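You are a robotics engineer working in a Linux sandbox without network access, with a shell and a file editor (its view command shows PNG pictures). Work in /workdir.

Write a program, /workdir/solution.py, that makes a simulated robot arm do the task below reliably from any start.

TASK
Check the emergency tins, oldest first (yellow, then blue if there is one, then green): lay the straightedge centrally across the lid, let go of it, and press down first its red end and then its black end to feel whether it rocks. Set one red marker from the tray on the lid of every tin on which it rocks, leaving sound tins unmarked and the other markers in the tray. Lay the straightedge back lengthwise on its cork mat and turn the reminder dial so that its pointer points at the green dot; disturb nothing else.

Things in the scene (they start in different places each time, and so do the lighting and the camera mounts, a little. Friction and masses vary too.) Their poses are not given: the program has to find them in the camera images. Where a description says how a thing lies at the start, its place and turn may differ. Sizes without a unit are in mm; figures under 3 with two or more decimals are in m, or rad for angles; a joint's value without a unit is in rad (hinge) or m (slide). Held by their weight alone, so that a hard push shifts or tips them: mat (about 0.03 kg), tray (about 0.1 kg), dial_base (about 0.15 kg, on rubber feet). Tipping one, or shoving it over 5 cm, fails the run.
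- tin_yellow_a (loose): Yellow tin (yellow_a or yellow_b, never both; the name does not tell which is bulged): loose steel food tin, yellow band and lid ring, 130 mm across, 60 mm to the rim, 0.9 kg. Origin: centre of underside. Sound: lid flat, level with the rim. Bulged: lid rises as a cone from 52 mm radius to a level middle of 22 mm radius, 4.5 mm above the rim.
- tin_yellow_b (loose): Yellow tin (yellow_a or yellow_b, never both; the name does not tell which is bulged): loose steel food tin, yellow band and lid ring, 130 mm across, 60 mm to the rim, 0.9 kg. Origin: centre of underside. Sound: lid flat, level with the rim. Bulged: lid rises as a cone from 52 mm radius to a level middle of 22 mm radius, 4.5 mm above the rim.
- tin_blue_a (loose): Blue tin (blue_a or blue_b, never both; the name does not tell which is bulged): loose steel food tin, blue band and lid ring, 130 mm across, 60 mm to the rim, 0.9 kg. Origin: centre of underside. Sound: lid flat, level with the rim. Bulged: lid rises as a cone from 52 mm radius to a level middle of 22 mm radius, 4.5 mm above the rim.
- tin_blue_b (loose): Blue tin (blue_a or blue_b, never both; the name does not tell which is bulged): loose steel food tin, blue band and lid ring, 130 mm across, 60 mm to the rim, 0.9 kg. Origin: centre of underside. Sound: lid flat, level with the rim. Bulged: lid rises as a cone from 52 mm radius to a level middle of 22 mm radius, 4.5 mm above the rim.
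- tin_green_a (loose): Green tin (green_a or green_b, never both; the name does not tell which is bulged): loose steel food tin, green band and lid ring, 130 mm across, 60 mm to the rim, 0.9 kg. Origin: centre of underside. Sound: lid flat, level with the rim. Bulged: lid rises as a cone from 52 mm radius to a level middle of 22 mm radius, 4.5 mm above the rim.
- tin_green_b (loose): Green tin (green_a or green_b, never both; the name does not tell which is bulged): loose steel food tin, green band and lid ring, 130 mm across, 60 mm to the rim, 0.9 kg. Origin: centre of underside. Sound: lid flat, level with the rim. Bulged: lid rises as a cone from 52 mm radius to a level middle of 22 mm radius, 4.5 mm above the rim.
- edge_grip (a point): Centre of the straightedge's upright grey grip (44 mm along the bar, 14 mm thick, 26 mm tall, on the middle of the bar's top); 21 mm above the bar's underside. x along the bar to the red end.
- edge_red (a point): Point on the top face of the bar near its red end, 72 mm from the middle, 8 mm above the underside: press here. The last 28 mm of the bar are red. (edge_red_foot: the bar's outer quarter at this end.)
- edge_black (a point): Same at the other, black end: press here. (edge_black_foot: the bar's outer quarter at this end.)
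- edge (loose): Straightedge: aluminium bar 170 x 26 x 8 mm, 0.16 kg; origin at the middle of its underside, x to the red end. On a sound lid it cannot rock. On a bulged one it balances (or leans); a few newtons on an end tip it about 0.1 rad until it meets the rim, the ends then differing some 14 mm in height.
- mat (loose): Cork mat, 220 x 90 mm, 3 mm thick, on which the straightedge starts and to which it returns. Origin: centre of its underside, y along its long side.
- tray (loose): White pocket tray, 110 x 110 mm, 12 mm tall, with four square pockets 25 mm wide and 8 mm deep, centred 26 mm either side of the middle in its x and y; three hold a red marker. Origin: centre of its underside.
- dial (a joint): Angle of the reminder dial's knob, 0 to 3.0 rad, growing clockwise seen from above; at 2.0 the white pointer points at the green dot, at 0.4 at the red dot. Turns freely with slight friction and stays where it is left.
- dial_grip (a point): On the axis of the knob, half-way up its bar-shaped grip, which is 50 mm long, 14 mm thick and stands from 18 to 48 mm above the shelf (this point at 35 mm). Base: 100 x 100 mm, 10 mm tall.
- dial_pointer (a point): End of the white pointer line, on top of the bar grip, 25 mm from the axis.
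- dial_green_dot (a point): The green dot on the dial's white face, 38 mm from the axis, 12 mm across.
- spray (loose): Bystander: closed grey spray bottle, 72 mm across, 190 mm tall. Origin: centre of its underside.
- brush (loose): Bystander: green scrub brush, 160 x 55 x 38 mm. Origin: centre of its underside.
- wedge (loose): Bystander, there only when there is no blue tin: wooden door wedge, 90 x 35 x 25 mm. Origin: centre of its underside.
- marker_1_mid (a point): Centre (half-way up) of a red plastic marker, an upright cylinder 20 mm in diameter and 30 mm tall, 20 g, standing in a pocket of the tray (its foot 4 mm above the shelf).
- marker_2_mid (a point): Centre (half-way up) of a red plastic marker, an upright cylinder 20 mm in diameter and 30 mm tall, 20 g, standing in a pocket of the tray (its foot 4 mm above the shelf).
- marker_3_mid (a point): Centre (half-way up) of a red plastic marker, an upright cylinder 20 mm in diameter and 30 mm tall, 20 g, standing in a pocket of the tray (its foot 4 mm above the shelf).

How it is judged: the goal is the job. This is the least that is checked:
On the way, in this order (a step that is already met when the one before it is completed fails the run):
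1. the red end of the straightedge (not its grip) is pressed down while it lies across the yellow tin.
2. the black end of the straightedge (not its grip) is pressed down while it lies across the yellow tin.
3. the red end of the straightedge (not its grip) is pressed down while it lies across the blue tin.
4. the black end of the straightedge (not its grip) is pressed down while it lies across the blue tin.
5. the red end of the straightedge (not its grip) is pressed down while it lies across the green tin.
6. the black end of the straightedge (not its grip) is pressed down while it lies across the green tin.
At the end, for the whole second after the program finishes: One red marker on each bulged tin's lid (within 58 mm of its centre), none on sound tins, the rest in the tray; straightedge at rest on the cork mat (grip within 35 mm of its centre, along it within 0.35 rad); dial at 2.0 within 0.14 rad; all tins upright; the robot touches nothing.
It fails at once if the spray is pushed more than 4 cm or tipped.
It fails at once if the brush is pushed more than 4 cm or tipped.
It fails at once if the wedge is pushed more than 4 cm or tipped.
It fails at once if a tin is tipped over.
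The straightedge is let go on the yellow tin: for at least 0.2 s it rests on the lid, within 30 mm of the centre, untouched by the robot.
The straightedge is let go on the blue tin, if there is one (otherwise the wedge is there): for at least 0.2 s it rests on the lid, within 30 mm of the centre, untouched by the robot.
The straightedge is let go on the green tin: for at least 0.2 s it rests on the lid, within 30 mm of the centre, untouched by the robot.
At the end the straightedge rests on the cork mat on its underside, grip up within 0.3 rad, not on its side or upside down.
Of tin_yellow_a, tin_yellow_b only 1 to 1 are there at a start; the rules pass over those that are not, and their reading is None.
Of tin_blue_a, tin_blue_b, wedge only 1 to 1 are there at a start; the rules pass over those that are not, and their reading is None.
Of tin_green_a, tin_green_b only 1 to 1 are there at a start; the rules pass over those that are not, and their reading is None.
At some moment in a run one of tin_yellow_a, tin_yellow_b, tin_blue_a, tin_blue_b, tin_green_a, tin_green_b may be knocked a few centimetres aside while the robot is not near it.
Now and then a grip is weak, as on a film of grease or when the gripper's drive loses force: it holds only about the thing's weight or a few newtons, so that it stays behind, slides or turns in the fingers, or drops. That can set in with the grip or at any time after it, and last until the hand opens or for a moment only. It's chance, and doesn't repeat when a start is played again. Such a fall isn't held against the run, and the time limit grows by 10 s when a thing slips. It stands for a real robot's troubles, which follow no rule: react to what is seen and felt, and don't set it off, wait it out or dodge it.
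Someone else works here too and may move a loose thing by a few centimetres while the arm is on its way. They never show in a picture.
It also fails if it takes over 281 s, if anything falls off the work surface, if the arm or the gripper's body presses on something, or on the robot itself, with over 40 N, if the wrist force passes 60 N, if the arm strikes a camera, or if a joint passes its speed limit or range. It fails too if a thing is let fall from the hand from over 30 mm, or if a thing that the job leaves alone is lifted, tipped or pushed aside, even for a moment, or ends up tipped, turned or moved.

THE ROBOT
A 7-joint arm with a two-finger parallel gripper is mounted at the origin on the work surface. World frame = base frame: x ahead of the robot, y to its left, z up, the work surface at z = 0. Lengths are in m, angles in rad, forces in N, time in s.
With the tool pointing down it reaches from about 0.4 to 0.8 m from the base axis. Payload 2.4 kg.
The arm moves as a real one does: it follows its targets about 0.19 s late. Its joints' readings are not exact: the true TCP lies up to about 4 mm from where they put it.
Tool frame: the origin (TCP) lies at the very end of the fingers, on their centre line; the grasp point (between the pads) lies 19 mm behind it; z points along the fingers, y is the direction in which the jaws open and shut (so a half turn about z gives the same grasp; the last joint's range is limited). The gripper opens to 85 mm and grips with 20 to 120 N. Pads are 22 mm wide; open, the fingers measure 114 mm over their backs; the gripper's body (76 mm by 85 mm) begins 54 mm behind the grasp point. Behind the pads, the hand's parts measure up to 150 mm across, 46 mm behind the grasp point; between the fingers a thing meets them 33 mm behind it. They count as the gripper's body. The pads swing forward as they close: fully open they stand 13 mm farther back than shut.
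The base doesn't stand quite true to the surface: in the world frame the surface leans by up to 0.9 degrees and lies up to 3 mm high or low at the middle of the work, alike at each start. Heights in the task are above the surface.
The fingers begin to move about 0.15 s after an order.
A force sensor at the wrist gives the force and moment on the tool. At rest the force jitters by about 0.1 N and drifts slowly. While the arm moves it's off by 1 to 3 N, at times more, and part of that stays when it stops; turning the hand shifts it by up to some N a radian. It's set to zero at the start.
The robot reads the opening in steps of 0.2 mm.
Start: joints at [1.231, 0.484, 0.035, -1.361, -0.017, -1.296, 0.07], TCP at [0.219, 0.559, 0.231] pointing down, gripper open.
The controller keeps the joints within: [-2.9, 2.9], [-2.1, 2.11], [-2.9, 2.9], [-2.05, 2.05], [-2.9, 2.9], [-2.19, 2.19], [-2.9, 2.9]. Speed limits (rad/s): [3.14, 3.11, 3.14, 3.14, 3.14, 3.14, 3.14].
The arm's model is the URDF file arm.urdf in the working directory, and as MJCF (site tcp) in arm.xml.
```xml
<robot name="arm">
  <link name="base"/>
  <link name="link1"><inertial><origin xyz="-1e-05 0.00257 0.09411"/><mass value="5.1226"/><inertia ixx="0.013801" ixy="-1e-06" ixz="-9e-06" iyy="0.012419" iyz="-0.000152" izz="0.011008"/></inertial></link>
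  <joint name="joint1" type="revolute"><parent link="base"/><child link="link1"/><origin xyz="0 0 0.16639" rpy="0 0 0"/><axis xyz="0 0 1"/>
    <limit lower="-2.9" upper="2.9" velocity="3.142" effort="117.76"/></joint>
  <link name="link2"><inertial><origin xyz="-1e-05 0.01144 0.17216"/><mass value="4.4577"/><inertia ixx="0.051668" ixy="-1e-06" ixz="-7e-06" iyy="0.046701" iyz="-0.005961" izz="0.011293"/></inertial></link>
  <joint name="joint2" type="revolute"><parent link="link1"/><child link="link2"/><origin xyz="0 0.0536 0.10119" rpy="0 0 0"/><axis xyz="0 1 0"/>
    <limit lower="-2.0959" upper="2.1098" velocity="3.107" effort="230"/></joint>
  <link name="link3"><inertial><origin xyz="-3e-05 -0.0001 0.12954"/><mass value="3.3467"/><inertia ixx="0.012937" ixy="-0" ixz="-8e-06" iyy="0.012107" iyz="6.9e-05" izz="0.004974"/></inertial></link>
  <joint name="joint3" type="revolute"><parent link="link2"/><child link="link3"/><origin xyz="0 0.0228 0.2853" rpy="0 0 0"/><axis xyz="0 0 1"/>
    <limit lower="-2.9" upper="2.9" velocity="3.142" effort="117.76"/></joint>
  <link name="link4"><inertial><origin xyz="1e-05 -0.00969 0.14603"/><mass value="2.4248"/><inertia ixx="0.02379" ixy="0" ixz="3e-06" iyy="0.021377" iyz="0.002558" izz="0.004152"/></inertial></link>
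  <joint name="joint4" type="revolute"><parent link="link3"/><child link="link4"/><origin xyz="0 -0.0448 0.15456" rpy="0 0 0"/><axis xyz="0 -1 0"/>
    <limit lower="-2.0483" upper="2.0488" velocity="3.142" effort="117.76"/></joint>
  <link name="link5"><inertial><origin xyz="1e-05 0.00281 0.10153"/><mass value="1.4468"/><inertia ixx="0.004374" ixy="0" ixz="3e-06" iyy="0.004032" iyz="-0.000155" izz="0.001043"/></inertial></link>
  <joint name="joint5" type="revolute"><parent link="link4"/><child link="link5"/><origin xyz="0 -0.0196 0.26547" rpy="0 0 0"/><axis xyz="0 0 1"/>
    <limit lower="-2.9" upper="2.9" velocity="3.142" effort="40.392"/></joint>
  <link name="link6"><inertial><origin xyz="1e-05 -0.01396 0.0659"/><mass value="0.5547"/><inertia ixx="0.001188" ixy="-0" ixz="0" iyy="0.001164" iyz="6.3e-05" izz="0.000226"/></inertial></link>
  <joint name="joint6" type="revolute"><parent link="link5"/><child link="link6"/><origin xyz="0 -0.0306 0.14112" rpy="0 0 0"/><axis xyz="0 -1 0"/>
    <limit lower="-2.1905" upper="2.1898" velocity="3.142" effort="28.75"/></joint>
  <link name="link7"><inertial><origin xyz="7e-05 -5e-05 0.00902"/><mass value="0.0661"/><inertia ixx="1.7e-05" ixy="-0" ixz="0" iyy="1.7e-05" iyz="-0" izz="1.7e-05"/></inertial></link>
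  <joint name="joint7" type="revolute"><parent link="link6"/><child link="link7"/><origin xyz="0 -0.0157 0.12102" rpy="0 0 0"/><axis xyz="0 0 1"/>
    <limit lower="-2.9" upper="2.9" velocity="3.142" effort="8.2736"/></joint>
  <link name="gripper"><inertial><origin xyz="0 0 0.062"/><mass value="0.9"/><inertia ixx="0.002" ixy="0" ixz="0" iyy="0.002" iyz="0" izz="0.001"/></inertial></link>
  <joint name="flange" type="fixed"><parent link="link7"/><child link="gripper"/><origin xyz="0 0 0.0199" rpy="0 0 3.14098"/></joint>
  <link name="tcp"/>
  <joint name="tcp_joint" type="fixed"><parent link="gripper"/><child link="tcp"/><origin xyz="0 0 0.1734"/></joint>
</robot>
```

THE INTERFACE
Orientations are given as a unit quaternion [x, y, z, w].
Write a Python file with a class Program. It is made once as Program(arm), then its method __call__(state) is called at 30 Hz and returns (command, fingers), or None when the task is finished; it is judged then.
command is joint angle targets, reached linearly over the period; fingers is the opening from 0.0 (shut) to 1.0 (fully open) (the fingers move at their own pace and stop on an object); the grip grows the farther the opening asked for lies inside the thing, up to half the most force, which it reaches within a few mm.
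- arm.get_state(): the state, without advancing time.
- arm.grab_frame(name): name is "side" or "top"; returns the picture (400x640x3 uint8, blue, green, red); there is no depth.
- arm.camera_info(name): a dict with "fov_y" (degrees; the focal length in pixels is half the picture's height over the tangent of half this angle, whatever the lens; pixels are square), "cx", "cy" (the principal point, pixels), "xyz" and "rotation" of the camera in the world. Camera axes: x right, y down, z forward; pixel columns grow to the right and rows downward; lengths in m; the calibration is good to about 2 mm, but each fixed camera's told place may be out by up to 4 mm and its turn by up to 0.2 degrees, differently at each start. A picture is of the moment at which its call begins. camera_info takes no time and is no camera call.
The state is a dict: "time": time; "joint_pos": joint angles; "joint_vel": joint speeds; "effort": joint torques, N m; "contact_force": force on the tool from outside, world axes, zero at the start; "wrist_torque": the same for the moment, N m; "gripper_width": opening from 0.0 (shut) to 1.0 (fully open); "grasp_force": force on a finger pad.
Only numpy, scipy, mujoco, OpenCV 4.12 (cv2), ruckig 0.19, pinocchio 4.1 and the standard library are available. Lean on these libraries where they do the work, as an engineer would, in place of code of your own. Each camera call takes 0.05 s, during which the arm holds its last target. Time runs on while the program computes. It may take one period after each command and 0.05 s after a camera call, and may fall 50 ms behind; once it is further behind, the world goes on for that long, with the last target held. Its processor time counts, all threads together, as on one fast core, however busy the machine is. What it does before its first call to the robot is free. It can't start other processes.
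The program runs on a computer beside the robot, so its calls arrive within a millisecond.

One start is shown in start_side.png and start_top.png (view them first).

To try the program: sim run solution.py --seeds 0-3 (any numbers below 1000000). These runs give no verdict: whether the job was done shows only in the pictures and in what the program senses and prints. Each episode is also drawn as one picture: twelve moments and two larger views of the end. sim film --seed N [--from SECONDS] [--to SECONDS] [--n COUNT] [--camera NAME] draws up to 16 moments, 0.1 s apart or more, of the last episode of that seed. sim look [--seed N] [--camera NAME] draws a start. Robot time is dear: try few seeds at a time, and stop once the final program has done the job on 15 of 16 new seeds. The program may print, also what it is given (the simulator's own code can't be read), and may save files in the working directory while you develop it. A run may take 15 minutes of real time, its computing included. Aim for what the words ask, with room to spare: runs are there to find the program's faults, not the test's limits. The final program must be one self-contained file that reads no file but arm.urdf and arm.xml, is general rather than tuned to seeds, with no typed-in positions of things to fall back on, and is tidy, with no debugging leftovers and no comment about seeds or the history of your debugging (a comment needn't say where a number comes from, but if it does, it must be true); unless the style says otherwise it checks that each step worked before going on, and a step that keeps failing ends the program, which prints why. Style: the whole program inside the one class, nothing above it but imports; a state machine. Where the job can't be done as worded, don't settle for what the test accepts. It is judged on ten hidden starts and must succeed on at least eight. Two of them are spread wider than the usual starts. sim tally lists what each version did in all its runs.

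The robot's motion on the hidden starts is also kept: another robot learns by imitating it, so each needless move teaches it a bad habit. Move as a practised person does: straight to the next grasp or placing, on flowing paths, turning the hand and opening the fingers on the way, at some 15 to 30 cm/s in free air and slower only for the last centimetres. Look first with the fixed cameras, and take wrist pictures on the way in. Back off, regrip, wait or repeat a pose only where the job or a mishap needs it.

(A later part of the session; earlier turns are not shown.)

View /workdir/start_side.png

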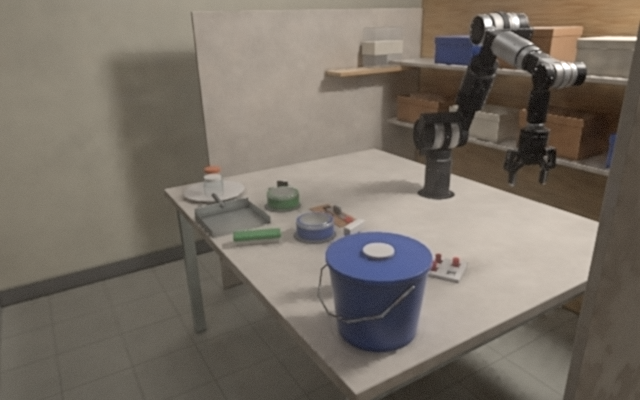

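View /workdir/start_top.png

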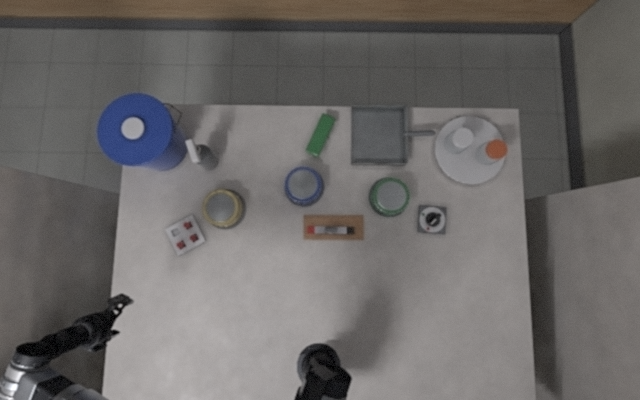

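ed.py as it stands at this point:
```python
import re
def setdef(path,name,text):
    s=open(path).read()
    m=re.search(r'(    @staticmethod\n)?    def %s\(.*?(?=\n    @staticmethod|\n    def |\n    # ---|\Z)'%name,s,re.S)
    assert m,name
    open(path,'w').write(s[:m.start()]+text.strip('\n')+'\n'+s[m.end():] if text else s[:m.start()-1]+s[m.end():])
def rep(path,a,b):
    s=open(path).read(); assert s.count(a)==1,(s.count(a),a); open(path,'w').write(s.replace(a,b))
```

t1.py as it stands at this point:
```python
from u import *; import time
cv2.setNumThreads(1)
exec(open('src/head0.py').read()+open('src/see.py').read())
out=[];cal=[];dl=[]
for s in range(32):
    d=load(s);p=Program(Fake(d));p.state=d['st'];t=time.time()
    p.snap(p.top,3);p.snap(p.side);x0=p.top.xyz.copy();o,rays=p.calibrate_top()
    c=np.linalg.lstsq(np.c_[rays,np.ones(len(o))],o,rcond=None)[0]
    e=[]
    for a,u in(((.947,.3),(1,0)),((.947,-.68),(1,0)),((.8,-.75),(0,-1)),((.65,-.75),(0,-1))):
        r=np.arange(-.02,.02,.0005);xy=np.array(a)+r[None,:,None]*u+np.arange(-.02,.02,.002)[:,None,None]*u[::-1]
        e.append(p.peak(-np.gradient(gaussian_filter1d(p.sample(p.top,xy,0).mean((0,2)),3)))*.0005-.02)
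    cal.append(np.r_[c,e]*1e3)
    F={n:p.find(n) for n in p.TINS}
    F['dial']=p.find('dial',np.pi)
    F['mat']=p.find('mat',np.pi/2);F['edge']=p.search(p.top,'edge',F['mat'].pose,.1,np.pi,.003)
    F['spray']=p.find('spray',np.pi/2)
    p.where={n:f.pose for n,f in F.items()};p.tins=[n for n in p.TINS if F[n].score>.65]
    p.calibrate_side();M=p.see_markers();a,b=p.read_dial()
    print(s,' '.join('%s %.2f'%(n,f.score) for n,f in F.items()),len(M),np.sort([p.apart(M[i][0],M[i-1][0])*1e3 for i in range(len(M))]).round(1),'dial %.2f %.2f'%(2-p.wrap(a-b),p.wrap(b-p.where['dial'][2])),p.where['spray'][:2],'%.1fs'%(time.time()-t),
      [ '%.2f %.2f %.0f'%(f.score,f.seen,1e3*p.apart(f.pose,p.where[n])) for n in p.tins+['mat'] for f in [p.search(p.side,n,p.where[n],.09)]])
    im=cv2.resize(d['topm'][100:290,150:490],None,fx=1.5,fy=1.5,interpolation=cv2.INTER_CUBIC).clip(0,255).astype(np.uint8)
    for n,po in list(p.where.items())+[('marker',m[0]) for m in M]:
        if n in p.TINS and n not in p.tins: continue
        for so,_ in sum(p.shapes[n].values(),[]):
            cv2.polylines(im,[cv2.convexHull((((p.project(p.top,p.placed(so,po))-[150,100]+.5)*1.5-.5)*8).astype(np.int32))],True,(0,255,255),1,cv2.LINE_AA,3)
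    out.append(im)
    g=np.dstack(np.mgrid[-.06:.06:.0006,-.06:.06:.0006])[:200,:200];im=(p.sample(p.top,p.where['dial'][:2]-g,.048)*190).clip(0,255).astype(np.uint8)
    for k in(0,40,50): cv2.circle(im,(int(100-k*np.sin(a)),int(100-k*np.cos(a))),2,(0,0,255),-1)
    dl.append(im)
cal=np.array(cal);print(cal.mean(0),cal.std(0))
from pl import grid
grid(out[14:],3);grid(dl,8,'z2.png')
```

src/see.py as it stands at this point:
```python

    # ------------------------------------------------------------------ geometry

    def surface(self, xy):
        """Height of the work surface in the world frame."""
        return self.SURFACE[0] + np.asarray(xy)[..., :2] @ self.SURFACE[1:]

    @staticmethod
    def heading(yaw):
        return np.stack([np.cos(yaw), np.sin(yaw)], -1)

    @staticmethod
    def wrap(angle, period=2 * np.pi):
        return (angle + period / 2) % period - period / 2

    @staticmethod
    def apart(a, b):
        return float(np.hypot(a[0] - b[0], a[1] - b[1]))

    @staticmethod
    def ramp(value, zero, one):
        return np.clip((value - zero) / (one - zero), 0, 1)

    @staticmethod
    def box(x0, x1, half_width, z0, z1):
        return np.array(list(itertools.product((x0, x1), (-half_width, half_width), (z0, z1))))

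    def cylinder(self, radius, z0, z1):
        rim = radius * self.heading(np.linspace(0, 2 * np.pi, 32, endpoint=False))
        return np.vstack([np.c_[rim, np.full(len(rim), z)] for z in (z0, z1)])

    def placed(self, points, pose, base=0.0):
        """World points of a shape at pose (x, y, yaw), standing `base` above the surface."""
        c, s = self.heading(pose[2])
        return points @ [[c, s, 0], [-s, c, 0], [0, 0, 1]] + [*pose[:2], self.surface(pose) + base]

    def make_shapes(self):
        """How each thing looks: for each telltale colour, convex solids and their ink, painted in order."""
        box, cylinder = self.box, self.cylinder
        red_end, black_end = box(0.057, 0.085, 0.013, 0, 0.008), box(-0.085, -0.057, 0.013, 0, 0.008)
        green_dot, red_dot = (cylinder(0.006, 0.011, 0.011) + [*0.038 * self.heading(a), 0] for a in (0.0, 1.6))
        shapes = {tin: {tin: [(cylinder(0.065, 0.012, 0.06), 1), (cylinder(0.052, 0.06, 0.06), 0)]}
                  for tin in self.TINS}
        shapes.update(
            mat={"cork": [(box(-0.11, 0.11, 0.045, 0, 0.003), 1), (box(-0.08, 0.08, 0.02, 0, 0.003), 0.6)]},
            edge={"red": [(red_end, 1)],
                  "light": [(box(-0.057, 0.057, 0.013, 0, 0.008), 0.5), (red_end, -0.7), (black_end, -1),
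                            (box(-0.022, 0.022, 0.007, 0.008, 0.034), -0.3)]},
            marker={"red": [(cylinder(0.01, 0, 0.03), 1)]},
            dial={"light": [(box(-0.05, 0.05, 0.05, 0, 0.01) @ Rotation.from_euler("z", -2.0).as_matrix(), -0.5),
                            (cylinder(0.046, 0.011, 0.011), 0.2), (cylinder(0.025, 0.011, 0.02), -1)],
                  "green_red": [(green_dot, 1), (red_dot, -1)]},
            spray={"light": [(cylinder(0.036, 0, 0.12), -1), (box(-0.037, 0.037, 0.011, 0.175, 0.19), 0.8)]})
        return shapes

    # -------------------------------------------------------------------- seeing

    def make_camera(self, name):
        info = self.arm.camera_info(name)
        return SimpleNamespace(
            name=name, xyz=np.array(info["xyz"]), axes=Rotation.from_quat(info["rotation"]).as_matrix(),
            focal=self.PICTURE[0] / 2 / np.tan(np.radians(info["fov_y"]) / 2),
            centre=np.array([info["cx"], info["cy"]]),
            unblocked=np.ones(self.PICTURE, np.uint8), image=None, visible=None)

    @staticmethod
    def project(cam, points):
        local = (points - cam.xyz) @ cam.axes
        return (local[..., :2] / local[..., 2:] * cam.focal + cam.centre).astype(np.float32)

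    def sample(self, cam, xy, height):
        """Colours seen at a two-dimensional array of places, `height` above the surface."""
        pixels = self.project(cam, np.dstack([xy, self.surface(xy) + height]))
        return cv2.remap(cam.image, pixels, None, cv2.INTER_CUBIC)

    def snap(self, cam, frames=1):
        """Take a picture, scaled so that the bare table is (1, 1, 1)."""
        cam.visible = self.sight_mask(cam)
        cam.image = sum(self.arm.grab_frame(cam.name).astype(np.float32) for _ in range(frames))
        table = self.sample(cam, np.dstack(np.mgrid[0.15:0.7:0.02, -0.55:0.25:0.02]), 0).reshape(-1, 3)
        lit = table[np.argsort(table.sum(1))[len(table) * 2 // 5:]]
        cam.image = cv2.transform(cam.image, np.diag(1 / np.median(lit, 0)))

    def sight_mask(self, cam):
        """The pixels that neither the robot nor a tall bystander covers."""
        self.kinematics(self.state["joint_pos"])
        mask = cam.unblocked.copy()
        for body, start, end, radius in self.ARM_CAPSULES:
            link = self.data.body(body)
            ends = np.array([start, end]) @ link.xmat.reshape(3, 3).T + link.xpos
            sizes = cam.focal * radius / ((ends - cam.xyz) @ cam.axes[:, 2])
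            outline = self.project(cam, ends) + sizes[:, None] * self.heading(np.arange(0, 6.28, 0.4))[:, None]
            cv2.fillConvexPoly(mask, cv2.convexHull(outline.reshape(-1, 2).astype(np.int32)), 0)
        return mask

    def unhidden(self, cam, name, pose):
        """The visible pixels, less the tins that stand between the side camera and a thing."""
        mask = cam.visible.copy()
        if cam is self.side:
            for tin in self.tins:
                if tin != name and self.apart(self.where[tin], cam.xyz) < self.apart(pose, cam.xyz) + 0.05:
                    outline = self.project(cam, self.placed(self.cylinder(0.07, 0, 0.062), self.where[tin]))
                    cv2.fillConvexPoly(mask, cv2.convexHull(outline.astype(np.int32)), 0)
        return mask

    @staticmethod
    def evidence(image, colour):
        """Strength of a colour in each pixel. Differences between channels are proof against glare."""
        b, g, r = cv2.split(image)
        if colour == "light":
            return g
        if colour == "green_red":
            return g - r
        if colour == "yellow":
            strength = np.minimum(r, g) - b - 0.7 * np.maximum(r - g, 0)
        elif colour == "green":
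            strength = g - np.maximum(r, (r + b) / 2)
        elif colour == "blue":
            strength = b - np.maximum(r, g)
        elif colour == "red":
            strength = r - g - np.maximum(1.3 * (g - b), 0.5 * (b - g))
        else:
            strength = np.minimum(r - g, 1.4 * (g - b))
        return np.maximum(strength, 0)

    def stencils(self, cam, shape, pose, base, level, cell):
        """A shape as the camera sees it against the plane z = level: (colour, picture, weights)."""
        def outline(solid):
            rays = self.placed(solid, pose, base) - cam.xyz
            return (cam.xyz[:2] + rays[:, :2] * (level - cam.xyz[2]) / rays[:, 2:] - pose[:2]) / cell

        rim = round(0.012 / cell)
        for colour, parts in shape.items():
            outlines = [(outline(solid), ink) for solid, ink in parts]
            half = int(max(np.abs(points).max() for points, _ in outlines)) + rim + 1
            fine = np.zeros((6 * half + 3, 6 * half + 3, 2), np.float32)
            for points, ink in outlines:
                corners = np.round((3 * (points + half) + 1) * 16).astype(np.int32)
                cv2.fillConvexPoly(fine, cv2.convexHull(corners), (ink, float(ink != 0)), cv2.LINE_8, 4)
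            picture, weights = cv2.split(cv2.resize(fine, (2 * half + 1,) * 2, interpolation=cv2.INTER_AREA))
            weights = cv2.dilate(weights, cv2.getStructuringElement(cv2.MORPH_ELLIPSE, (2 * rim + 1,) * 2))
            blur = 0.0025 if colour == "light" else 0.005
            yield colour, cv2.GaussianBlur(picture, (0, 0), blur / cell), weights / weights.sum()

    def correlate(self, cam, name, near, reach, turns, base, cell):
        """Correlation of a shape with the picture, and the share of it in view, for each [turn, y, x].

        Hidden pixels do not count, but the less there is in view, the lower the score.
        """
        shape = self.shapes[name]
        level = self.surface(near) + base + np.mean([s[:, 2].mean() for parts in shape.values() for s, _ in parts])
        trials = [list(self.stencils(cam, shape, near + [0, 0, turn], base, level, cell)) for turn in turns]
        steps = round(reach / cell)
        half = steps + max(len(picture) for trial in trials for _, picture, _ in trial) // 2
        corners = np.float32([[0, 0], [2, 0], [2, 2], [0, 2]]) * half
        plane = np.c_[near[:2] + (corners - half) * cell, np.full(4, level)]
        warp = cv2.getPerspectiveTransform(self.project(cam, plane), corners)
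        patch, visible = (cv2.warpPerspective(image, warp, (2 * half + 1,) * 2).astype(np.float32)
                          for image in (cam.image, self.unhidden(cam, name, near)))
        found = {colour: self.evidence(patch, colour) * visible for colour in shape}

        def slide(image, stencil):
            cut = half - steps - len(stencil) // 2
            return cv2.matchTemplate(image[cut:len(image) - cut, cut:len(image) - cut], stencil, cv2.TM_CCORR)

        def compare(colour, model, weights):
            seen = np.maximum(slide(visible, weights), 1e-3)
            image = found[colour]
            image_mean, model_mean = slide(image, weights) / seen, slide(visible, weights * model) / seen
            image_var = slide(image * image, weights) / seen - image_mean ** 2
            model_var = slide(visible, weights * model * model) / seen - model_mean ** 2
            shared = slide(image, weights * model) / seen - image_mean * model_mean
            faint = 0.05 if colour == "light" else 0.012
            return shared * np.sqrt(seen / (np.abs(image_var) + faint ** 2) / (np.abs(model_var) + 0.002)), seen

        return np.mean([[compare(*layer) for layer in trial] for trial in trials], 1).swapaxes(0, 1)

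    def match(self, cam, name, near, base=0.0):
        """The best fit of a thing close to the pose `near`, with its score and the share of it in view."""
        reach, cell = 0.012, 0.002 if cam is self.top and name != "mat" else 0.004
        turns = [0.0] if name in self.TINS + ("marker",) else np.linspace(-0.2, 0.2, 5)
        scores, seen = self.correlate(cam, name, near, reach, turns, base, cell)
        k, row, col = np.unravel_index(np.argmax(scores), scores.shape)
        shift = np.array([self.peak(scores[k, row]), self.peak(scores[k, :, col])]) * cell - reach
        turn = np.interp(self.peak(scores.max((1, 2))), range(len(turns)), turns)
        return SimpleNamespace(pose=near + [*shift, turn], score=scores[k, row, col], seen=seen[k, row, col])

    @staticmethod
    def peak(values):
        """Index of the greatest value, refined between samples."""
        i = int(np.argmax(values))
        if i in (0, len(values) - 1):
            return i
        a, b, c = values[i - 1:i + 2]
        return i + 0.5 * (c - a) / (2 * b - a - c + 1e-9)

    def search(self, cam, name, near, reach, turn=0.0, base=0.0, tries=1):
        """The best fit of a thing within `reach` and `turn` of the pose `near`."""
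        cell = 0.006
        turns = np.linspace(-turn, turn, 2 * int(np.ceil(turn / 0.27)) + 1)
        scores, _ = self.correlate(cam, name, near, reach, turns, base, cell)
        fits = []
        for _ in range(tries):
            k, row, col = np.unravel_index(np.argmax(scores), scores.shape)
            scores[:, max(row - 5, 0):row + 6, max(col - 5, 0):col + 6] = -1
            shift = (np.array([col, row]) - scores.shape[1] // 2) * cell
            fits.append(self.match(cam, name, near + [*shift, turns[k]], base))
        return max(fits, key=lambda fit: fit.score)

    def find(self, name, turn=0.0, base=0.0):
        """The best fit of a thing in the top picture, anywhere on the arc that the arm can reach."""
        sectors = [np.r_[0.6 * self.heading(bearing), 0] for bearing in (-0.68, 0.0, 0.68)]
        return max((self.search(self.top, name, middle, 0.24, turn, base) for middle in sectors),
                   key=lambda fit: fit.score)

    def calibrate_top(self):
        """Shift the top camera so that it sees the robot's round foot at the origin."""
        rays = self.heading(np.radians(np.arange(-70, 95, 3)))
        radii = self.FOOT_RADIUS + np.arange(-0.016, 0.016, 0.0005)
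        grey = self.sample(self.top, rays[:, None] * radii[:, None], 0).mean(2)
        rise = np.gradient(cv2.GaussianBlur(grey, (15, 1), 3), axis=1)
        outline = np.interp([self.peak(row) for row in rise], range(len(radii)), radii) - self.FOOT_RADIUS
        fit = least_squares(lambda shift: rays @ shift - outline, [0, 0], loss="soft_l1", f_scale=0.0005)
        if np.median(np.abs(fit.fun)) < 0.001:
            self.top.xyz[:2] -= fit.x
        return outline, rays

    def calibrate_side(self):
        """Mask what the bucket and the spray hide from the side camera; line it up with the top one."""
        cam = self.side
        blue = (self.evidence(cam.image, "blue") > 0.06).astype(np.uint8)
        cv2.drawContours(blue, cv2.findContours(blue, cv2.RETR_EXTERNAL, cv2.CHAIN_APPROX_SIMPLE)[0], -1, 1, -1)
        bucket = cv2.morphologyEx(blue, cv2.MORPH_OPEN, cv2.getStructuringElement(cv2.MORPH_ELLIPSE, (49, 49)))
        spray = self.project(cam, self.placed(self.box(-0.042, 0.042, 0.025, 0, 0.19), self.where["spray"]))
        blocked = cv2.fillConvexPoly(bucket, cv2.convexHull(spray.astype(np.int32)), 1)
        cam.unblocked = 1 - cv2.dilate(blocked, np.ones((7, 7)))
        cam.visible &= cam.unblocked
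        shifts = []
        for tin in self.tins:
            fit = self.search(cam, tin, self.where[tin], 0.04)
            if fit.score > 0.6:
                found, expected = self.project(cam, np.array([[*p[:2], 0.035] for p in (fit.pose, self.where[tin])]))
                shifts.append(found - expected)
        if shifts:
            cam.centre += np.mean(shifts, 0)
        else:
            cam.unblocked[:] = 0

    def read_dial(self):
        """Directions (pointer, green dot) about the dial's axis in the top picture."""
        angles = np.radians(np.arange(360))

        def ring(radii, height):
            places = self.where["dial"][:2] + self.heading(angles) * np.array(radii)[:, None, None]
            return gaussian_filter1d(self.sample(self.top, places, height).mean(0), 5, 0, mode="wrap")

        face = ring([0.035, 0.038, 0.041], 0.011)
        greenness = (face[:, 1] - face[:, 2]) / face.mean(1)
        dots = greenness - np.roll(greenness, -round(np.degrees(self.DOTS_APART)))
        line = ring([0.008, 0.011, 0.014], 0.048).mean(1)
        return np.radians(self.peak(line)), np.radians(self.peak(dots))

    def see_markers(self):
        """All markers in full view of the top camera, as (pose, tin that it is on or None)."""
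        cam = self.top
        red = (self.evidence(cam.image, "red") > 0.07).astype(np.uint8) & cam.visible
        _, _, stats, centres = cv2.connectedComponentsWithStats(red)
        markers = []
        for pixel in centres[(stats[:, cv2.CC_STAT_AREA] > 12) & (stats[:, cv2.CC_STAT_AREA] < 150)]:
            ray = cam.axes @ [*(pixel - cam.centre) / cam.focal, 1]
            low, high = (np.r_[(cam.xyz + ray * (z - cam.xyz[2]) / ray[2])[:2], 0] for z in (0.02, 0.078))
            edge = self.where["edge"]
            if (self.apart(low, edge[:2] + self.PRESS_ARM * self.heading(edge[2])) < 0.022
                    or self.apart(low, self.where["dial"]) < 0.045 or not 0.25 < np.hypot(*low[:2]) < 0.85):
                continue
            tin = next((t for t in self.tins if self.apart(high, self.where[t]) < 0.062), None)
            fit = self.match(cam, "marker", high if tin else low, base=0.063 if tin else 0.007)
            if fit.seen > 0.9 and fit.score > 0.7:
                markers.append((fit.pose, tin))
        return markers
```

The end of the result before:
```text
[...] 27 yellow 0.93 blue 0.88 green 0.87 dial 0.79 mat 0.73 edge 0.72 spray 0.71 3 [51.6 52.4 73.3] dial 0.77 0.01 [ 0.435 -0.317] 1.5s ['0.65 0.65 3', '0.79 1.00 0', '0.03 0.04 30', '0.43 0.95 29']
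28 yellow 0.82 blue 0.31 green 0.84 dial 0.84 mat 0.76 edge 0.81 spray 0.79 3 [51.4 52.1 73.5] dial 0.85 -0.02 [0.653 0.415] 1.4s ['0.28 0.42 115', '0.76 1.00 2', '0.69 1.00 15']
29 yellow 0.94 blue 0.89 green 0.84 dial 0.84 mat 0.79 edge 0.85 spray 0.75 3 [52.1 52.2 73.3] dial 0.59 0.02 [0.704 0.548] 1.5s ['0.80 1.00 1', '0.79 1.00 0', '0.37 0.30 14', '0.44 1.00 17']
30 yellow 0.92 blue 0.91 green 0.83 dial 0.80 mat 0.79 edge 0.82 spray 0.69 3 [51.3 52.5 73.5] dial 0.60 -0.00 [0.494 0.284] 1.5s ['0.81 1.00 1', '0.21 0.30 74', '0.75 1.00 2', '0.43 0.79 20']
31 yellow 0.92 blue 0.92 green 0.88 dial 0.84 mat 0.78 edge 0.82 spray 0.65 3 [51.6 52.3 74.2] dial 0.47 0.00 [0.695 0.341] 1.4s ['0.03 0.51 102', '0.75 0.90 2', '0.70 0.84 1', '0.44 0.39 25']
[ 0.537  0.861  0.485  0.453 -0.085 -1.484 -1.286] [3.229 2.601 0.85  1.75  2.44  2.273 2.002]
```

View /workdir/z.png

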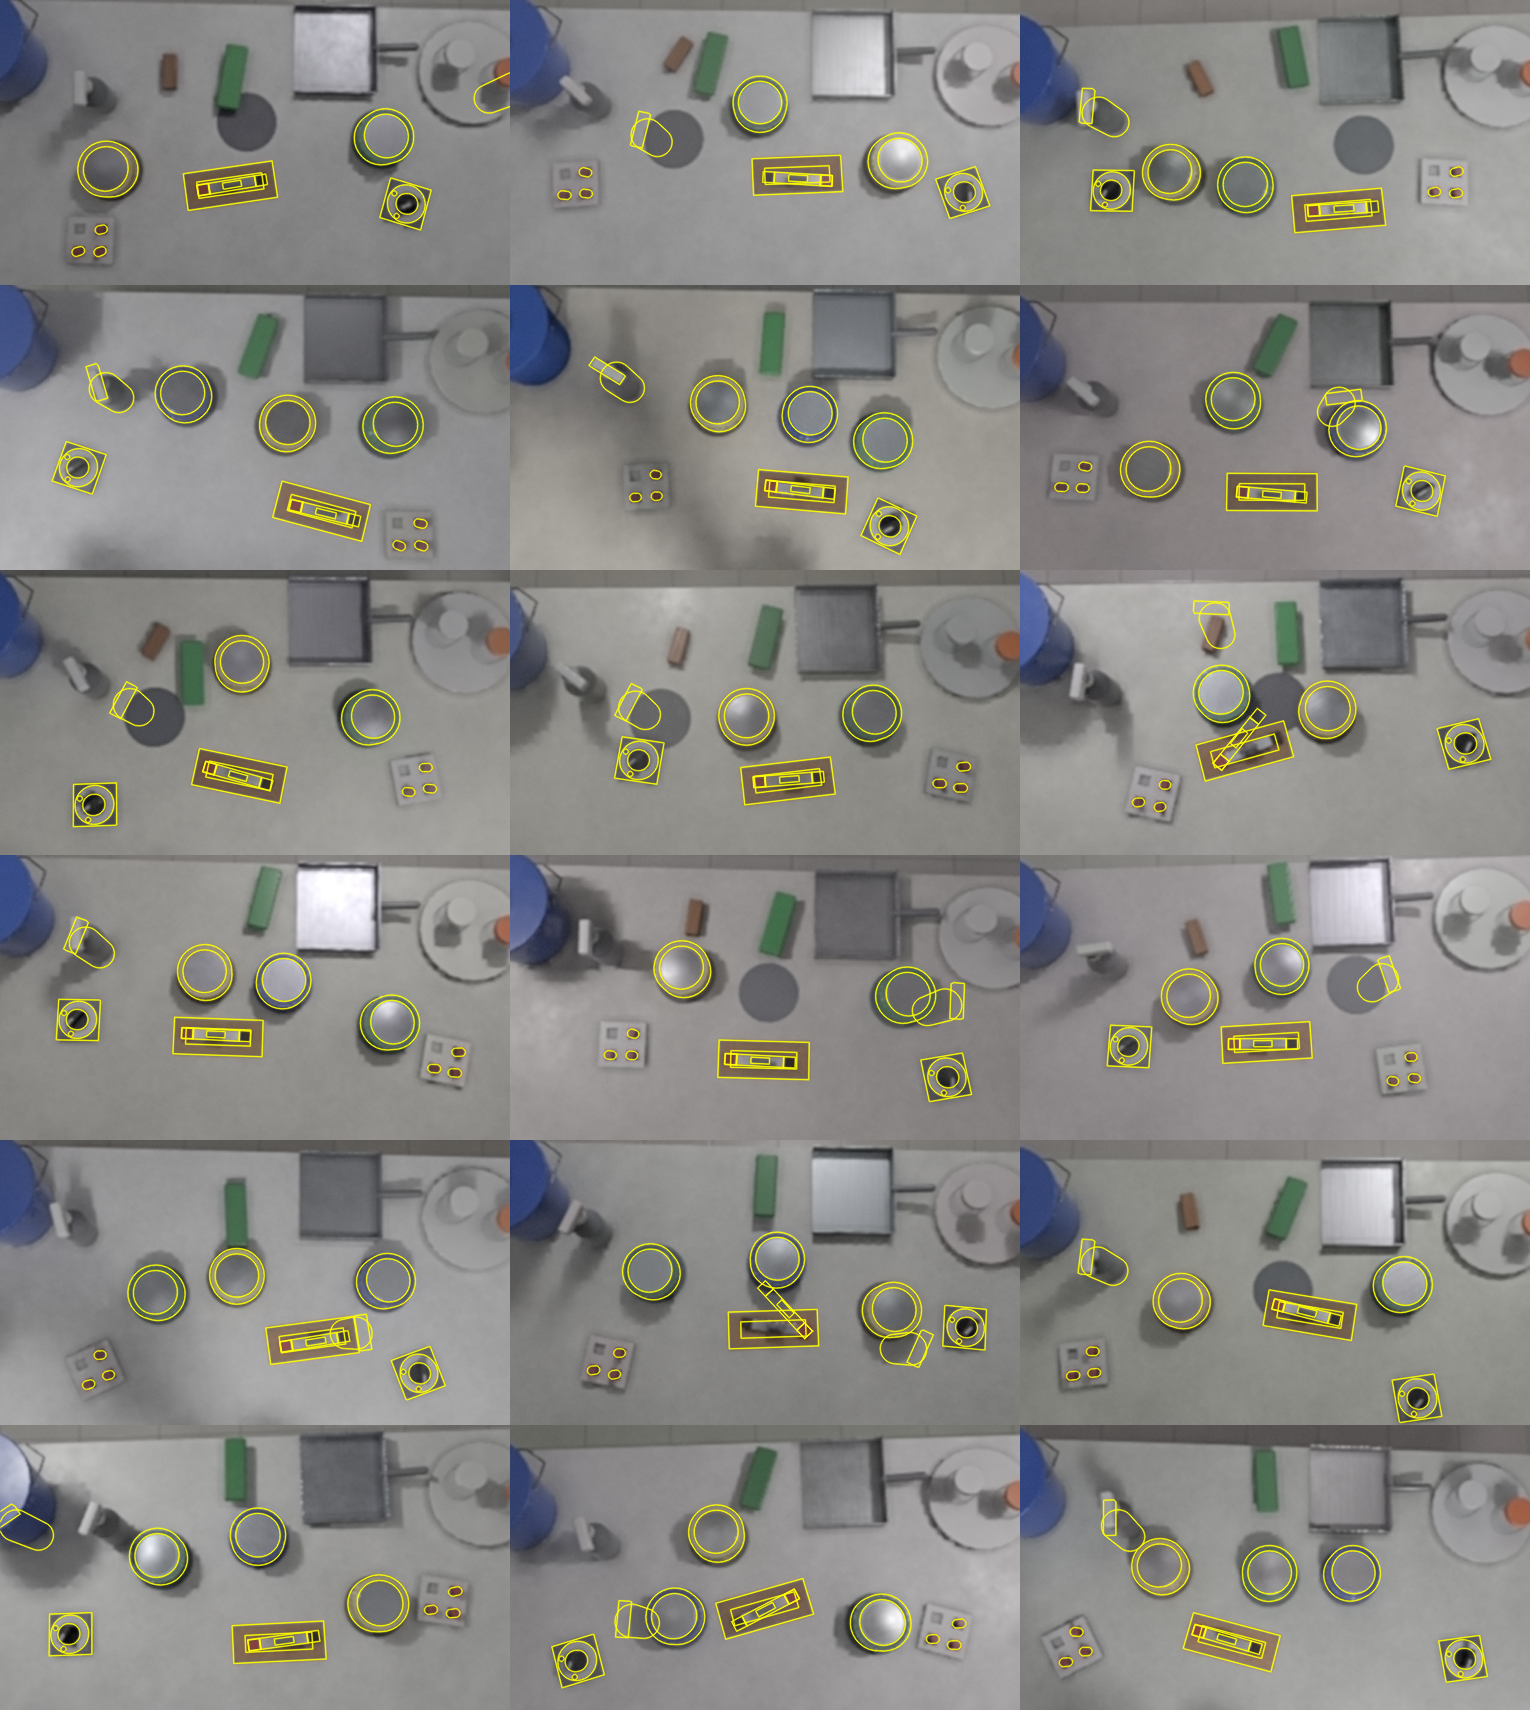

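```bash
cd /workdir; python - <<'E'
from ed import *
P='src/see.py'
rep(P,'''        if colour == "green_red":''','''        if colour == "streak":
            grey = cv2.min(cv2.min(r, g), b)
            tint = cv2.max(cv2.max(r, g), b) - grey
            return cv2.morphologyEx(grey, cv2.MORPH_TOPHAT, np.ones((11, 11))) * (tint < 0.12)
        if colour == "green_red":''')
rep(P,'''(box(-0.037, 0.037, 0.011, 0.175, 0.19), 0.8)]})''','''(spray_head, 0.8)], "streak": [(spray_head, 1)]})''')
rep(P,'''        green_dot, red_dot =''','''        spray_head = box(-0.037, 0.037, 0.011, 0.182, 0.19)
        green_dot, red_dot =''')
rep(P,'0.0025 if colour == "light"','0.0025 if colour in self.GREYS')
rep(P,'0.05 if colour == "light"','0.05 if colour in self.GREYS')
rep(P,'''        patch, visible = (cv2.warpPerspective(image, warp, (2 * half + 1,) * 2).astype(np.float32)
                          for image in (cam.image, self.unhidden(cam, name, near)))
        found = {colour: self.evidence(patch, colour) * visible for colour in shape}
''','''        size = (2 * half + 1,) * 2
        visible = cv2.warpPerspective(self.unhidden(cam, name, near), warp, size).astype(np.float32)
        for colour in shape.keys() - cam.colours.keys():
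            cam.colours[colour] = self.evidence(cam.image, colour)
        found = {colour: cv2.warpPerspective(cam.colours[colour], warp, size) * visible for colour in shape}
''')
rep(P,"np.median(lit, 0)))\n","np.median(lit, 0)))\n        cam.colours = {}\n")
rep(P,"turn / 0.27","turn / (0.13 if name == \"edge\" else 0.27)")
rep(P,"turn=0.0, base=0.0):","turn=0.0, base=0.0, tries=1):")
rep(P,"0.24, turn, base)","0.24, turn, base, tries)")
setdef(P,'unhidden','''
    def unhidden(self, cam, name, pose):
        """The pixels in which a thing may show: not those of a tin in front of it, nor, for the
        colourless spray, those that belong to the other things."""
        if cam is self.side:
            covers = [tin for tin in self.tins
                      if tin != name and self.apart(self.where[tin], cam.xyz) < self.apart(pose, cam.xyz) + 0.05]
        else:
            covers = self.tins + ["mat", "dial"] if name == "spray" else []
        mask = cam.visible.copy()
        for other in covers:
            solid, _ = next(iter(self.shapes[other].values()))[0]
            outline = self.project(cam, self.placed(solid * [1.08, 1.08, 1], self.where[other]))
            cv2.fillConvexPoly(mask, cv2.convexHull(outline.round().astype(np.int32)), 0)
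        return mask
''')
rep('src/head0.py','CELL=.002','GREYS=("light","streak")')
rep('t1.py',"    F['spray']=p.find('spray',np.pi/2)\n","    p.where={n:f.pose for n,f in F.items()};p.tins=[n for n in p.TINS if F[n].score>.65];F['spray']=p.find('spray',np.pi/2,tries=3)\n")
rep('t1.py',".1,np.pi,.003)",".07,np.pi,.003,3)")
E
python t1.py
```

View /workdir/z.png

```text
0 yellow 0.93 blue 0.90 green 0.91 dial 0.85 mat 0.80 edge 0.86 spray 0.73 3 [52.  52.1 74. ] dial 0.56 -0.01 [0.706 0.415] 2.6s ['0.24 0.34 128', '0.79 1.00 2', '0.73 0.94 2', '0.37 0.55 24']
1 yellow 0.93 blue 0.91 green 0.90 dial 0.84 mat 0.79 edge 0.83 spray 0.80 3 [51.3 52.1 73.6] dial 0.83 -0.00 [0.672 0.398] 2.6s ['0.76 0.89 1', '0.51 0.44 4', '0.57 0.99 1', '0.39 0.25 83']
2 yellow 0.91 blue 0.92 green 0.90 dial 0.82 mat 0.83 edge 0.81 spray 0.56 3 [51.5 52.2 73.7] dial 0.64 0.00 [ 0.828 -0.076] 2.7s ['0.21 0.11 23', '0.79 1.00 5', '0.78 0.99 2', '0.31 0.52 14']
3 yellow 0.91 blue 0.86 green 0.90 dial 0.84 mat 0.77 edge 0.80 spray 0.85 3 [51.8 52.7 73.9] dial 0.30 -0.00 [0.698 0.405] 2.6s ['0.75 0.91 10', '0.65 0.78 10', '0.75 0.90 5', '0.27 0.18 98']
4 yellow 0.94 blue 0.25 green 0.91 dial 0.84 mat 0.79 edge 0.81 spray 0.67 3 [52.1 52.4 74.1] dial 0.37 -0.02 [ 0.654 -0.011] 2.5s ['0.44 0.35 5', '0.65 0.73 1', '0.44 0.90 10']
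5 yellow 0.92 blue 0.87 green 0.88 dial 0.84 mat 0.82 edge 0.84 spray 0.74 3 [51.8 52.  73.5] dial 0.66 0.00 [0.719 0.349] 2.7s ['0.77 1.00 4', '0.67 0.77 1', '0.01 0.09 92', '0.17 0.17 51']
6 yellow 0.92 blue 0.22 green 0.90 dial 0.78 mat 0.74 edge 0.81 spray 0.83 3 [51.8 52.3 73.9] dial 0.56 -0.03 [0.671 0.415] 2.6s ['0.77 1.00 2', '0.76 1.00 1', '0.48 0.83 17']
7 yellow 0.92 blue 0.93 green 0.91 dial 0.85 mat 0.79 edge 0.84 spray 0.74 3 [51.9 52.1 73.3] dial 0.32 0.00 [0.716 0.405] 2.7s ['0.54 0.46 2', '0.77 0.96 6', '0.75 0.93 1', '0.08 0.05 62']
8 yellow 0.93 blue 0.80 green 0.91 dial 0.83 mat 0.74 edge 0.84 spray 0.54 3 [51.7 52.2 73.8] dial 0.22 -0.01 [ 0.659 -0.114] 2.5s ['0.44 0.44 7', '0.60 0.79 3', '0.00 0.14 101', '0.40 0.73 23']
9 yellow 0.86 blue 0.87 green 0.92 dial 0.84 mat 0.79 edge 0.87 spray 0.72 3 [51.9 52.4 73.7] dial 0.61 0.00 [0.713 0.422] 2.7s ['0.73 0.97 3', '0.74 0.99 2', '0.18 0.07 12', '0.34 0.42 24']
10 yellow 0.95 blue 0.29 green 0.91 dial 0.82 mat 0.80 edge 0.86 spray 0.76 3 [50.9 51.3 72.8] dial 0.70 -0.01 [0.686 0.369] 2.6s ['0.81 1.00 0', '0.59 0.77 4', '0.42 0.82 24']
11 yellow 0.94 blue 0.91 green 0.89 dial 0.83 mat 0.76 edge 0.81 spray 0.74 3 [52.3 52.6 74.4] dial 0.40 -0.02 [0.708 0.409] 2.6s ['0.81 1.00 1', '0.14 0.08 28', '0.59 1.00 65', '0.42 0.49 18']
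12 yellow 0.92 blue 0.90 green 0.90 dial 0.84 mat 0.80 edge 0.89 spray 0.75 3 [51.8 52.1 73.3] dial 0.82 0.00 [0.719 0.422] 2.6s ['0.83 1.00 1', '0.77 1.00 1', '0.01 0.11 111', '0.41 0.57 17']
13 yellow 0.89 blue 0.40 green 0.85 dial 0.82 mat 0.81 edge 0.84 spray 0.61 3 [51.8 52.  73.7] dial 0.55 0.00 [0.719 0.399] 2.6s ['0.02 0.22 103', '0.79 1.00 1', '0.47 0.67 21']
14 yellow 0.93 blue 0.26 green 0.91 dial 0.83 mat 0.82 edge 0.81 spray 0.75 3 [51.5 51.7 73.5] dial 0.95 0.00 [0.682 0.361] 2.7s ['0.17 0.11 26', '0.79 1.00 1', '0.38 0.22 10']
15 yellow 0.91 blue 0.20 green 0.83 dial 0.81 mat 0.70 edge 0.79 spray 0.77 3 [52.1 52.5 73.8] dial 0.29 -0.01 [0.682 0.417] 2.6s ['0.80 1.00 2', '0.65 1.00 1', '0.46 0.94 12']
16 yellow 0.93 blue 0.30 green 0.88 dial 0.82 mat 0.77 edge 0.80 spray 0.77 3 [51.7 52.4 74.5] dial 0.47 0.01 [0.683 0.411] 2.6s ['0.07 0.06 72', '0.59 0.59 13', '0.41 0.69 13']
17 yellow 0.92 blue 0.90 green 0.91 dial 0.84 mat 0.81 edge 0.82 spray 0.63 3 [51.9 52.  73.6] dial 0.62 0.00 [0.667 0.345] 2.3s ['0.79 1.00 2', '0.63 0.64 4', '0.78 1.00 3', '0.51 0.76 4']
18 yellow 0.94 blue 0.88 green 0.91 dial 0.83 mat 0.76 edge 0.80 spray 0.86 3 [51.7 52.1 72.9] dial 0.72 -0.01 [0.681 0.344] 2.3s ['0.70 0.75 6', '0.80 0.97 1', '0.65 0.77 5', '0.43 0.49 3']
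19 yellow 0.89 blue 0.90 green 0.82 dial 0.76 mat 0.73 edge 0.83 spray 0.77 3 [50.9 52.1 73.8] dial 0.83 0.00 [0.669 0.391] 2.5s ['0.37 0.47 139', '0.77 1.00 3', '0.77 1.00 1', '0.41 0.70 12']
20 yellow 0.88 blue 0.38 green 0.88 dial 0.82 mat 0.76 edge 0.83 spray 0.79 3 [52.  53.7 74.3] dial 0.95 -0.01 [0.661 0.363] 2.4s ['0.74 1.00 2', '0.77 1.00 4', '0.41 0.35 17']
21 yellow 0.86 blue 0.27 green 0.87 dial 0.80 mat 0.81 edge 0.79 spray 0.71 3 [51.7 52.2 73.5] dial 0.83 -0.01 [0.681 0.383] 1.9s ['0.80 1.00 1', '0.78 1.00 1', '0.35 0.52 22']
22 yellow 0.91 blue 0.24 green 0.90 dial 0.83 mat 0.75 edge 0.81 spray 0.85 3 [52.4 52.5 73.9] dial 0.75 0.01 [0.654 0.418] 2.4s ['0.80 1.00 6', '0.68 0.82 1', '0.26 0.11 54']
23 yellow 0.92 blue 0.81 green 0.88 dial 0.83 mat 0.78 edge 0.83 spray 0.82 3 [51.2 51.8 73.6] dial 0.75 -0.01 [0.706 0.384] 2.4s ['0.67 0.71 3', '0.67 0.90 7', '0.77 1.00 6', '0.27 0.15 34']
24 yellow 0.92 blue 0.37 green 0.92 dial 0.84 mat 0.80 edge 0.86 spray 0.80 3 [51.8 52.1 73.9] dial 0.27 -0.01 [0.71  0.401] 1.9s ['0.54 0.51 5', '0.79 1.00 1', '0.36 0.43 23']
25 yellow 0.91 blue 0.28 green 0.87 dial 0.83 mat 0.80 edge 0.79 spray 0.64 3 [51.2 52.3 73.7] dial 0.96 -0.01 [0.685 0.384] 1.8s ['0.39 0.26 1', '0.76 1.00 2', '0.42 0.37 6']
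26 yellow 0.95 blue 0.89 green 0.88 dial 0.84 mat 0.82 edge 0.80 spray 0.72 3 [52.2 52.9 74.7] dial 0.34 -0.01 [0.712 0.424] 1.9s ['0.79 0.97 0', '0.79 1.00 6', '0.04 0.02 31', '0.49 0.89 11']
27 yellow 0.93 blue 0.88 green 0.87 dial 0.79 mat 0.73 edge 0.78 spray 0.76 3 [51.6 52.4 73.3] dial 0.77 0.01 [0.7   0.431] 1.9s ['0.80 1.00 3', '0.79 1.00 1', '0.02 0.02 37', '0.37 0.59 12']
28 yellow 0.82 blue 0.31 green 0.84 dial 0.84 mat 0.76 edge 0.79 spray 0.77 3 [51.4 52.1 73.5] dial 0.85 -0.02 [0.655 0.415] 1.9s ['0.28 0.41 114', '0.76 1.00 1', '0.70 1.00 12']
29 yellow 0.94 blue 0.89 green 0.84 dial 0.84 mat 0.79 edge 0.83 spray 0.80 3 [52.1 52.2 73.3] dial 0.59 0.02 [0.702 0.358] 2.0s ['0.80 1.00 1', '0.79 1.00 0', '0.34 0.16 14', '0.32 0.38 18']
30 yellow 0.92 blue 0.91 green 0.83 dial 0.80 mat 0.79 edge 0.83 spray 0.74 3 [51.3 52.5 73.6] dial 0.60 -0.00 [0.675 0.37 ] 2.2s ['0.81 1.00 1', '0.32 0.34 125', '0.75 1.00 2', '0.41 0.67 16']
31 yellow 0.92 blue 0.92 green 0.88 dial 0.84 mat 0.78 edge 0.82 spray 0.72 3 [51.6 52.3 74.2] dial 0.47 0.00 [0.713 0.344] 1.8s ['0.11 0.03 55', '0.76 0.93 2', '0.66 0.76 1', '0.51 0.54 25']
[ 0.537  0.861  0.485  0.453 -0.085 -1.484 -1.286] [3.229 2.601 0.85  1.75  2.44  2.273 2.002]
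```

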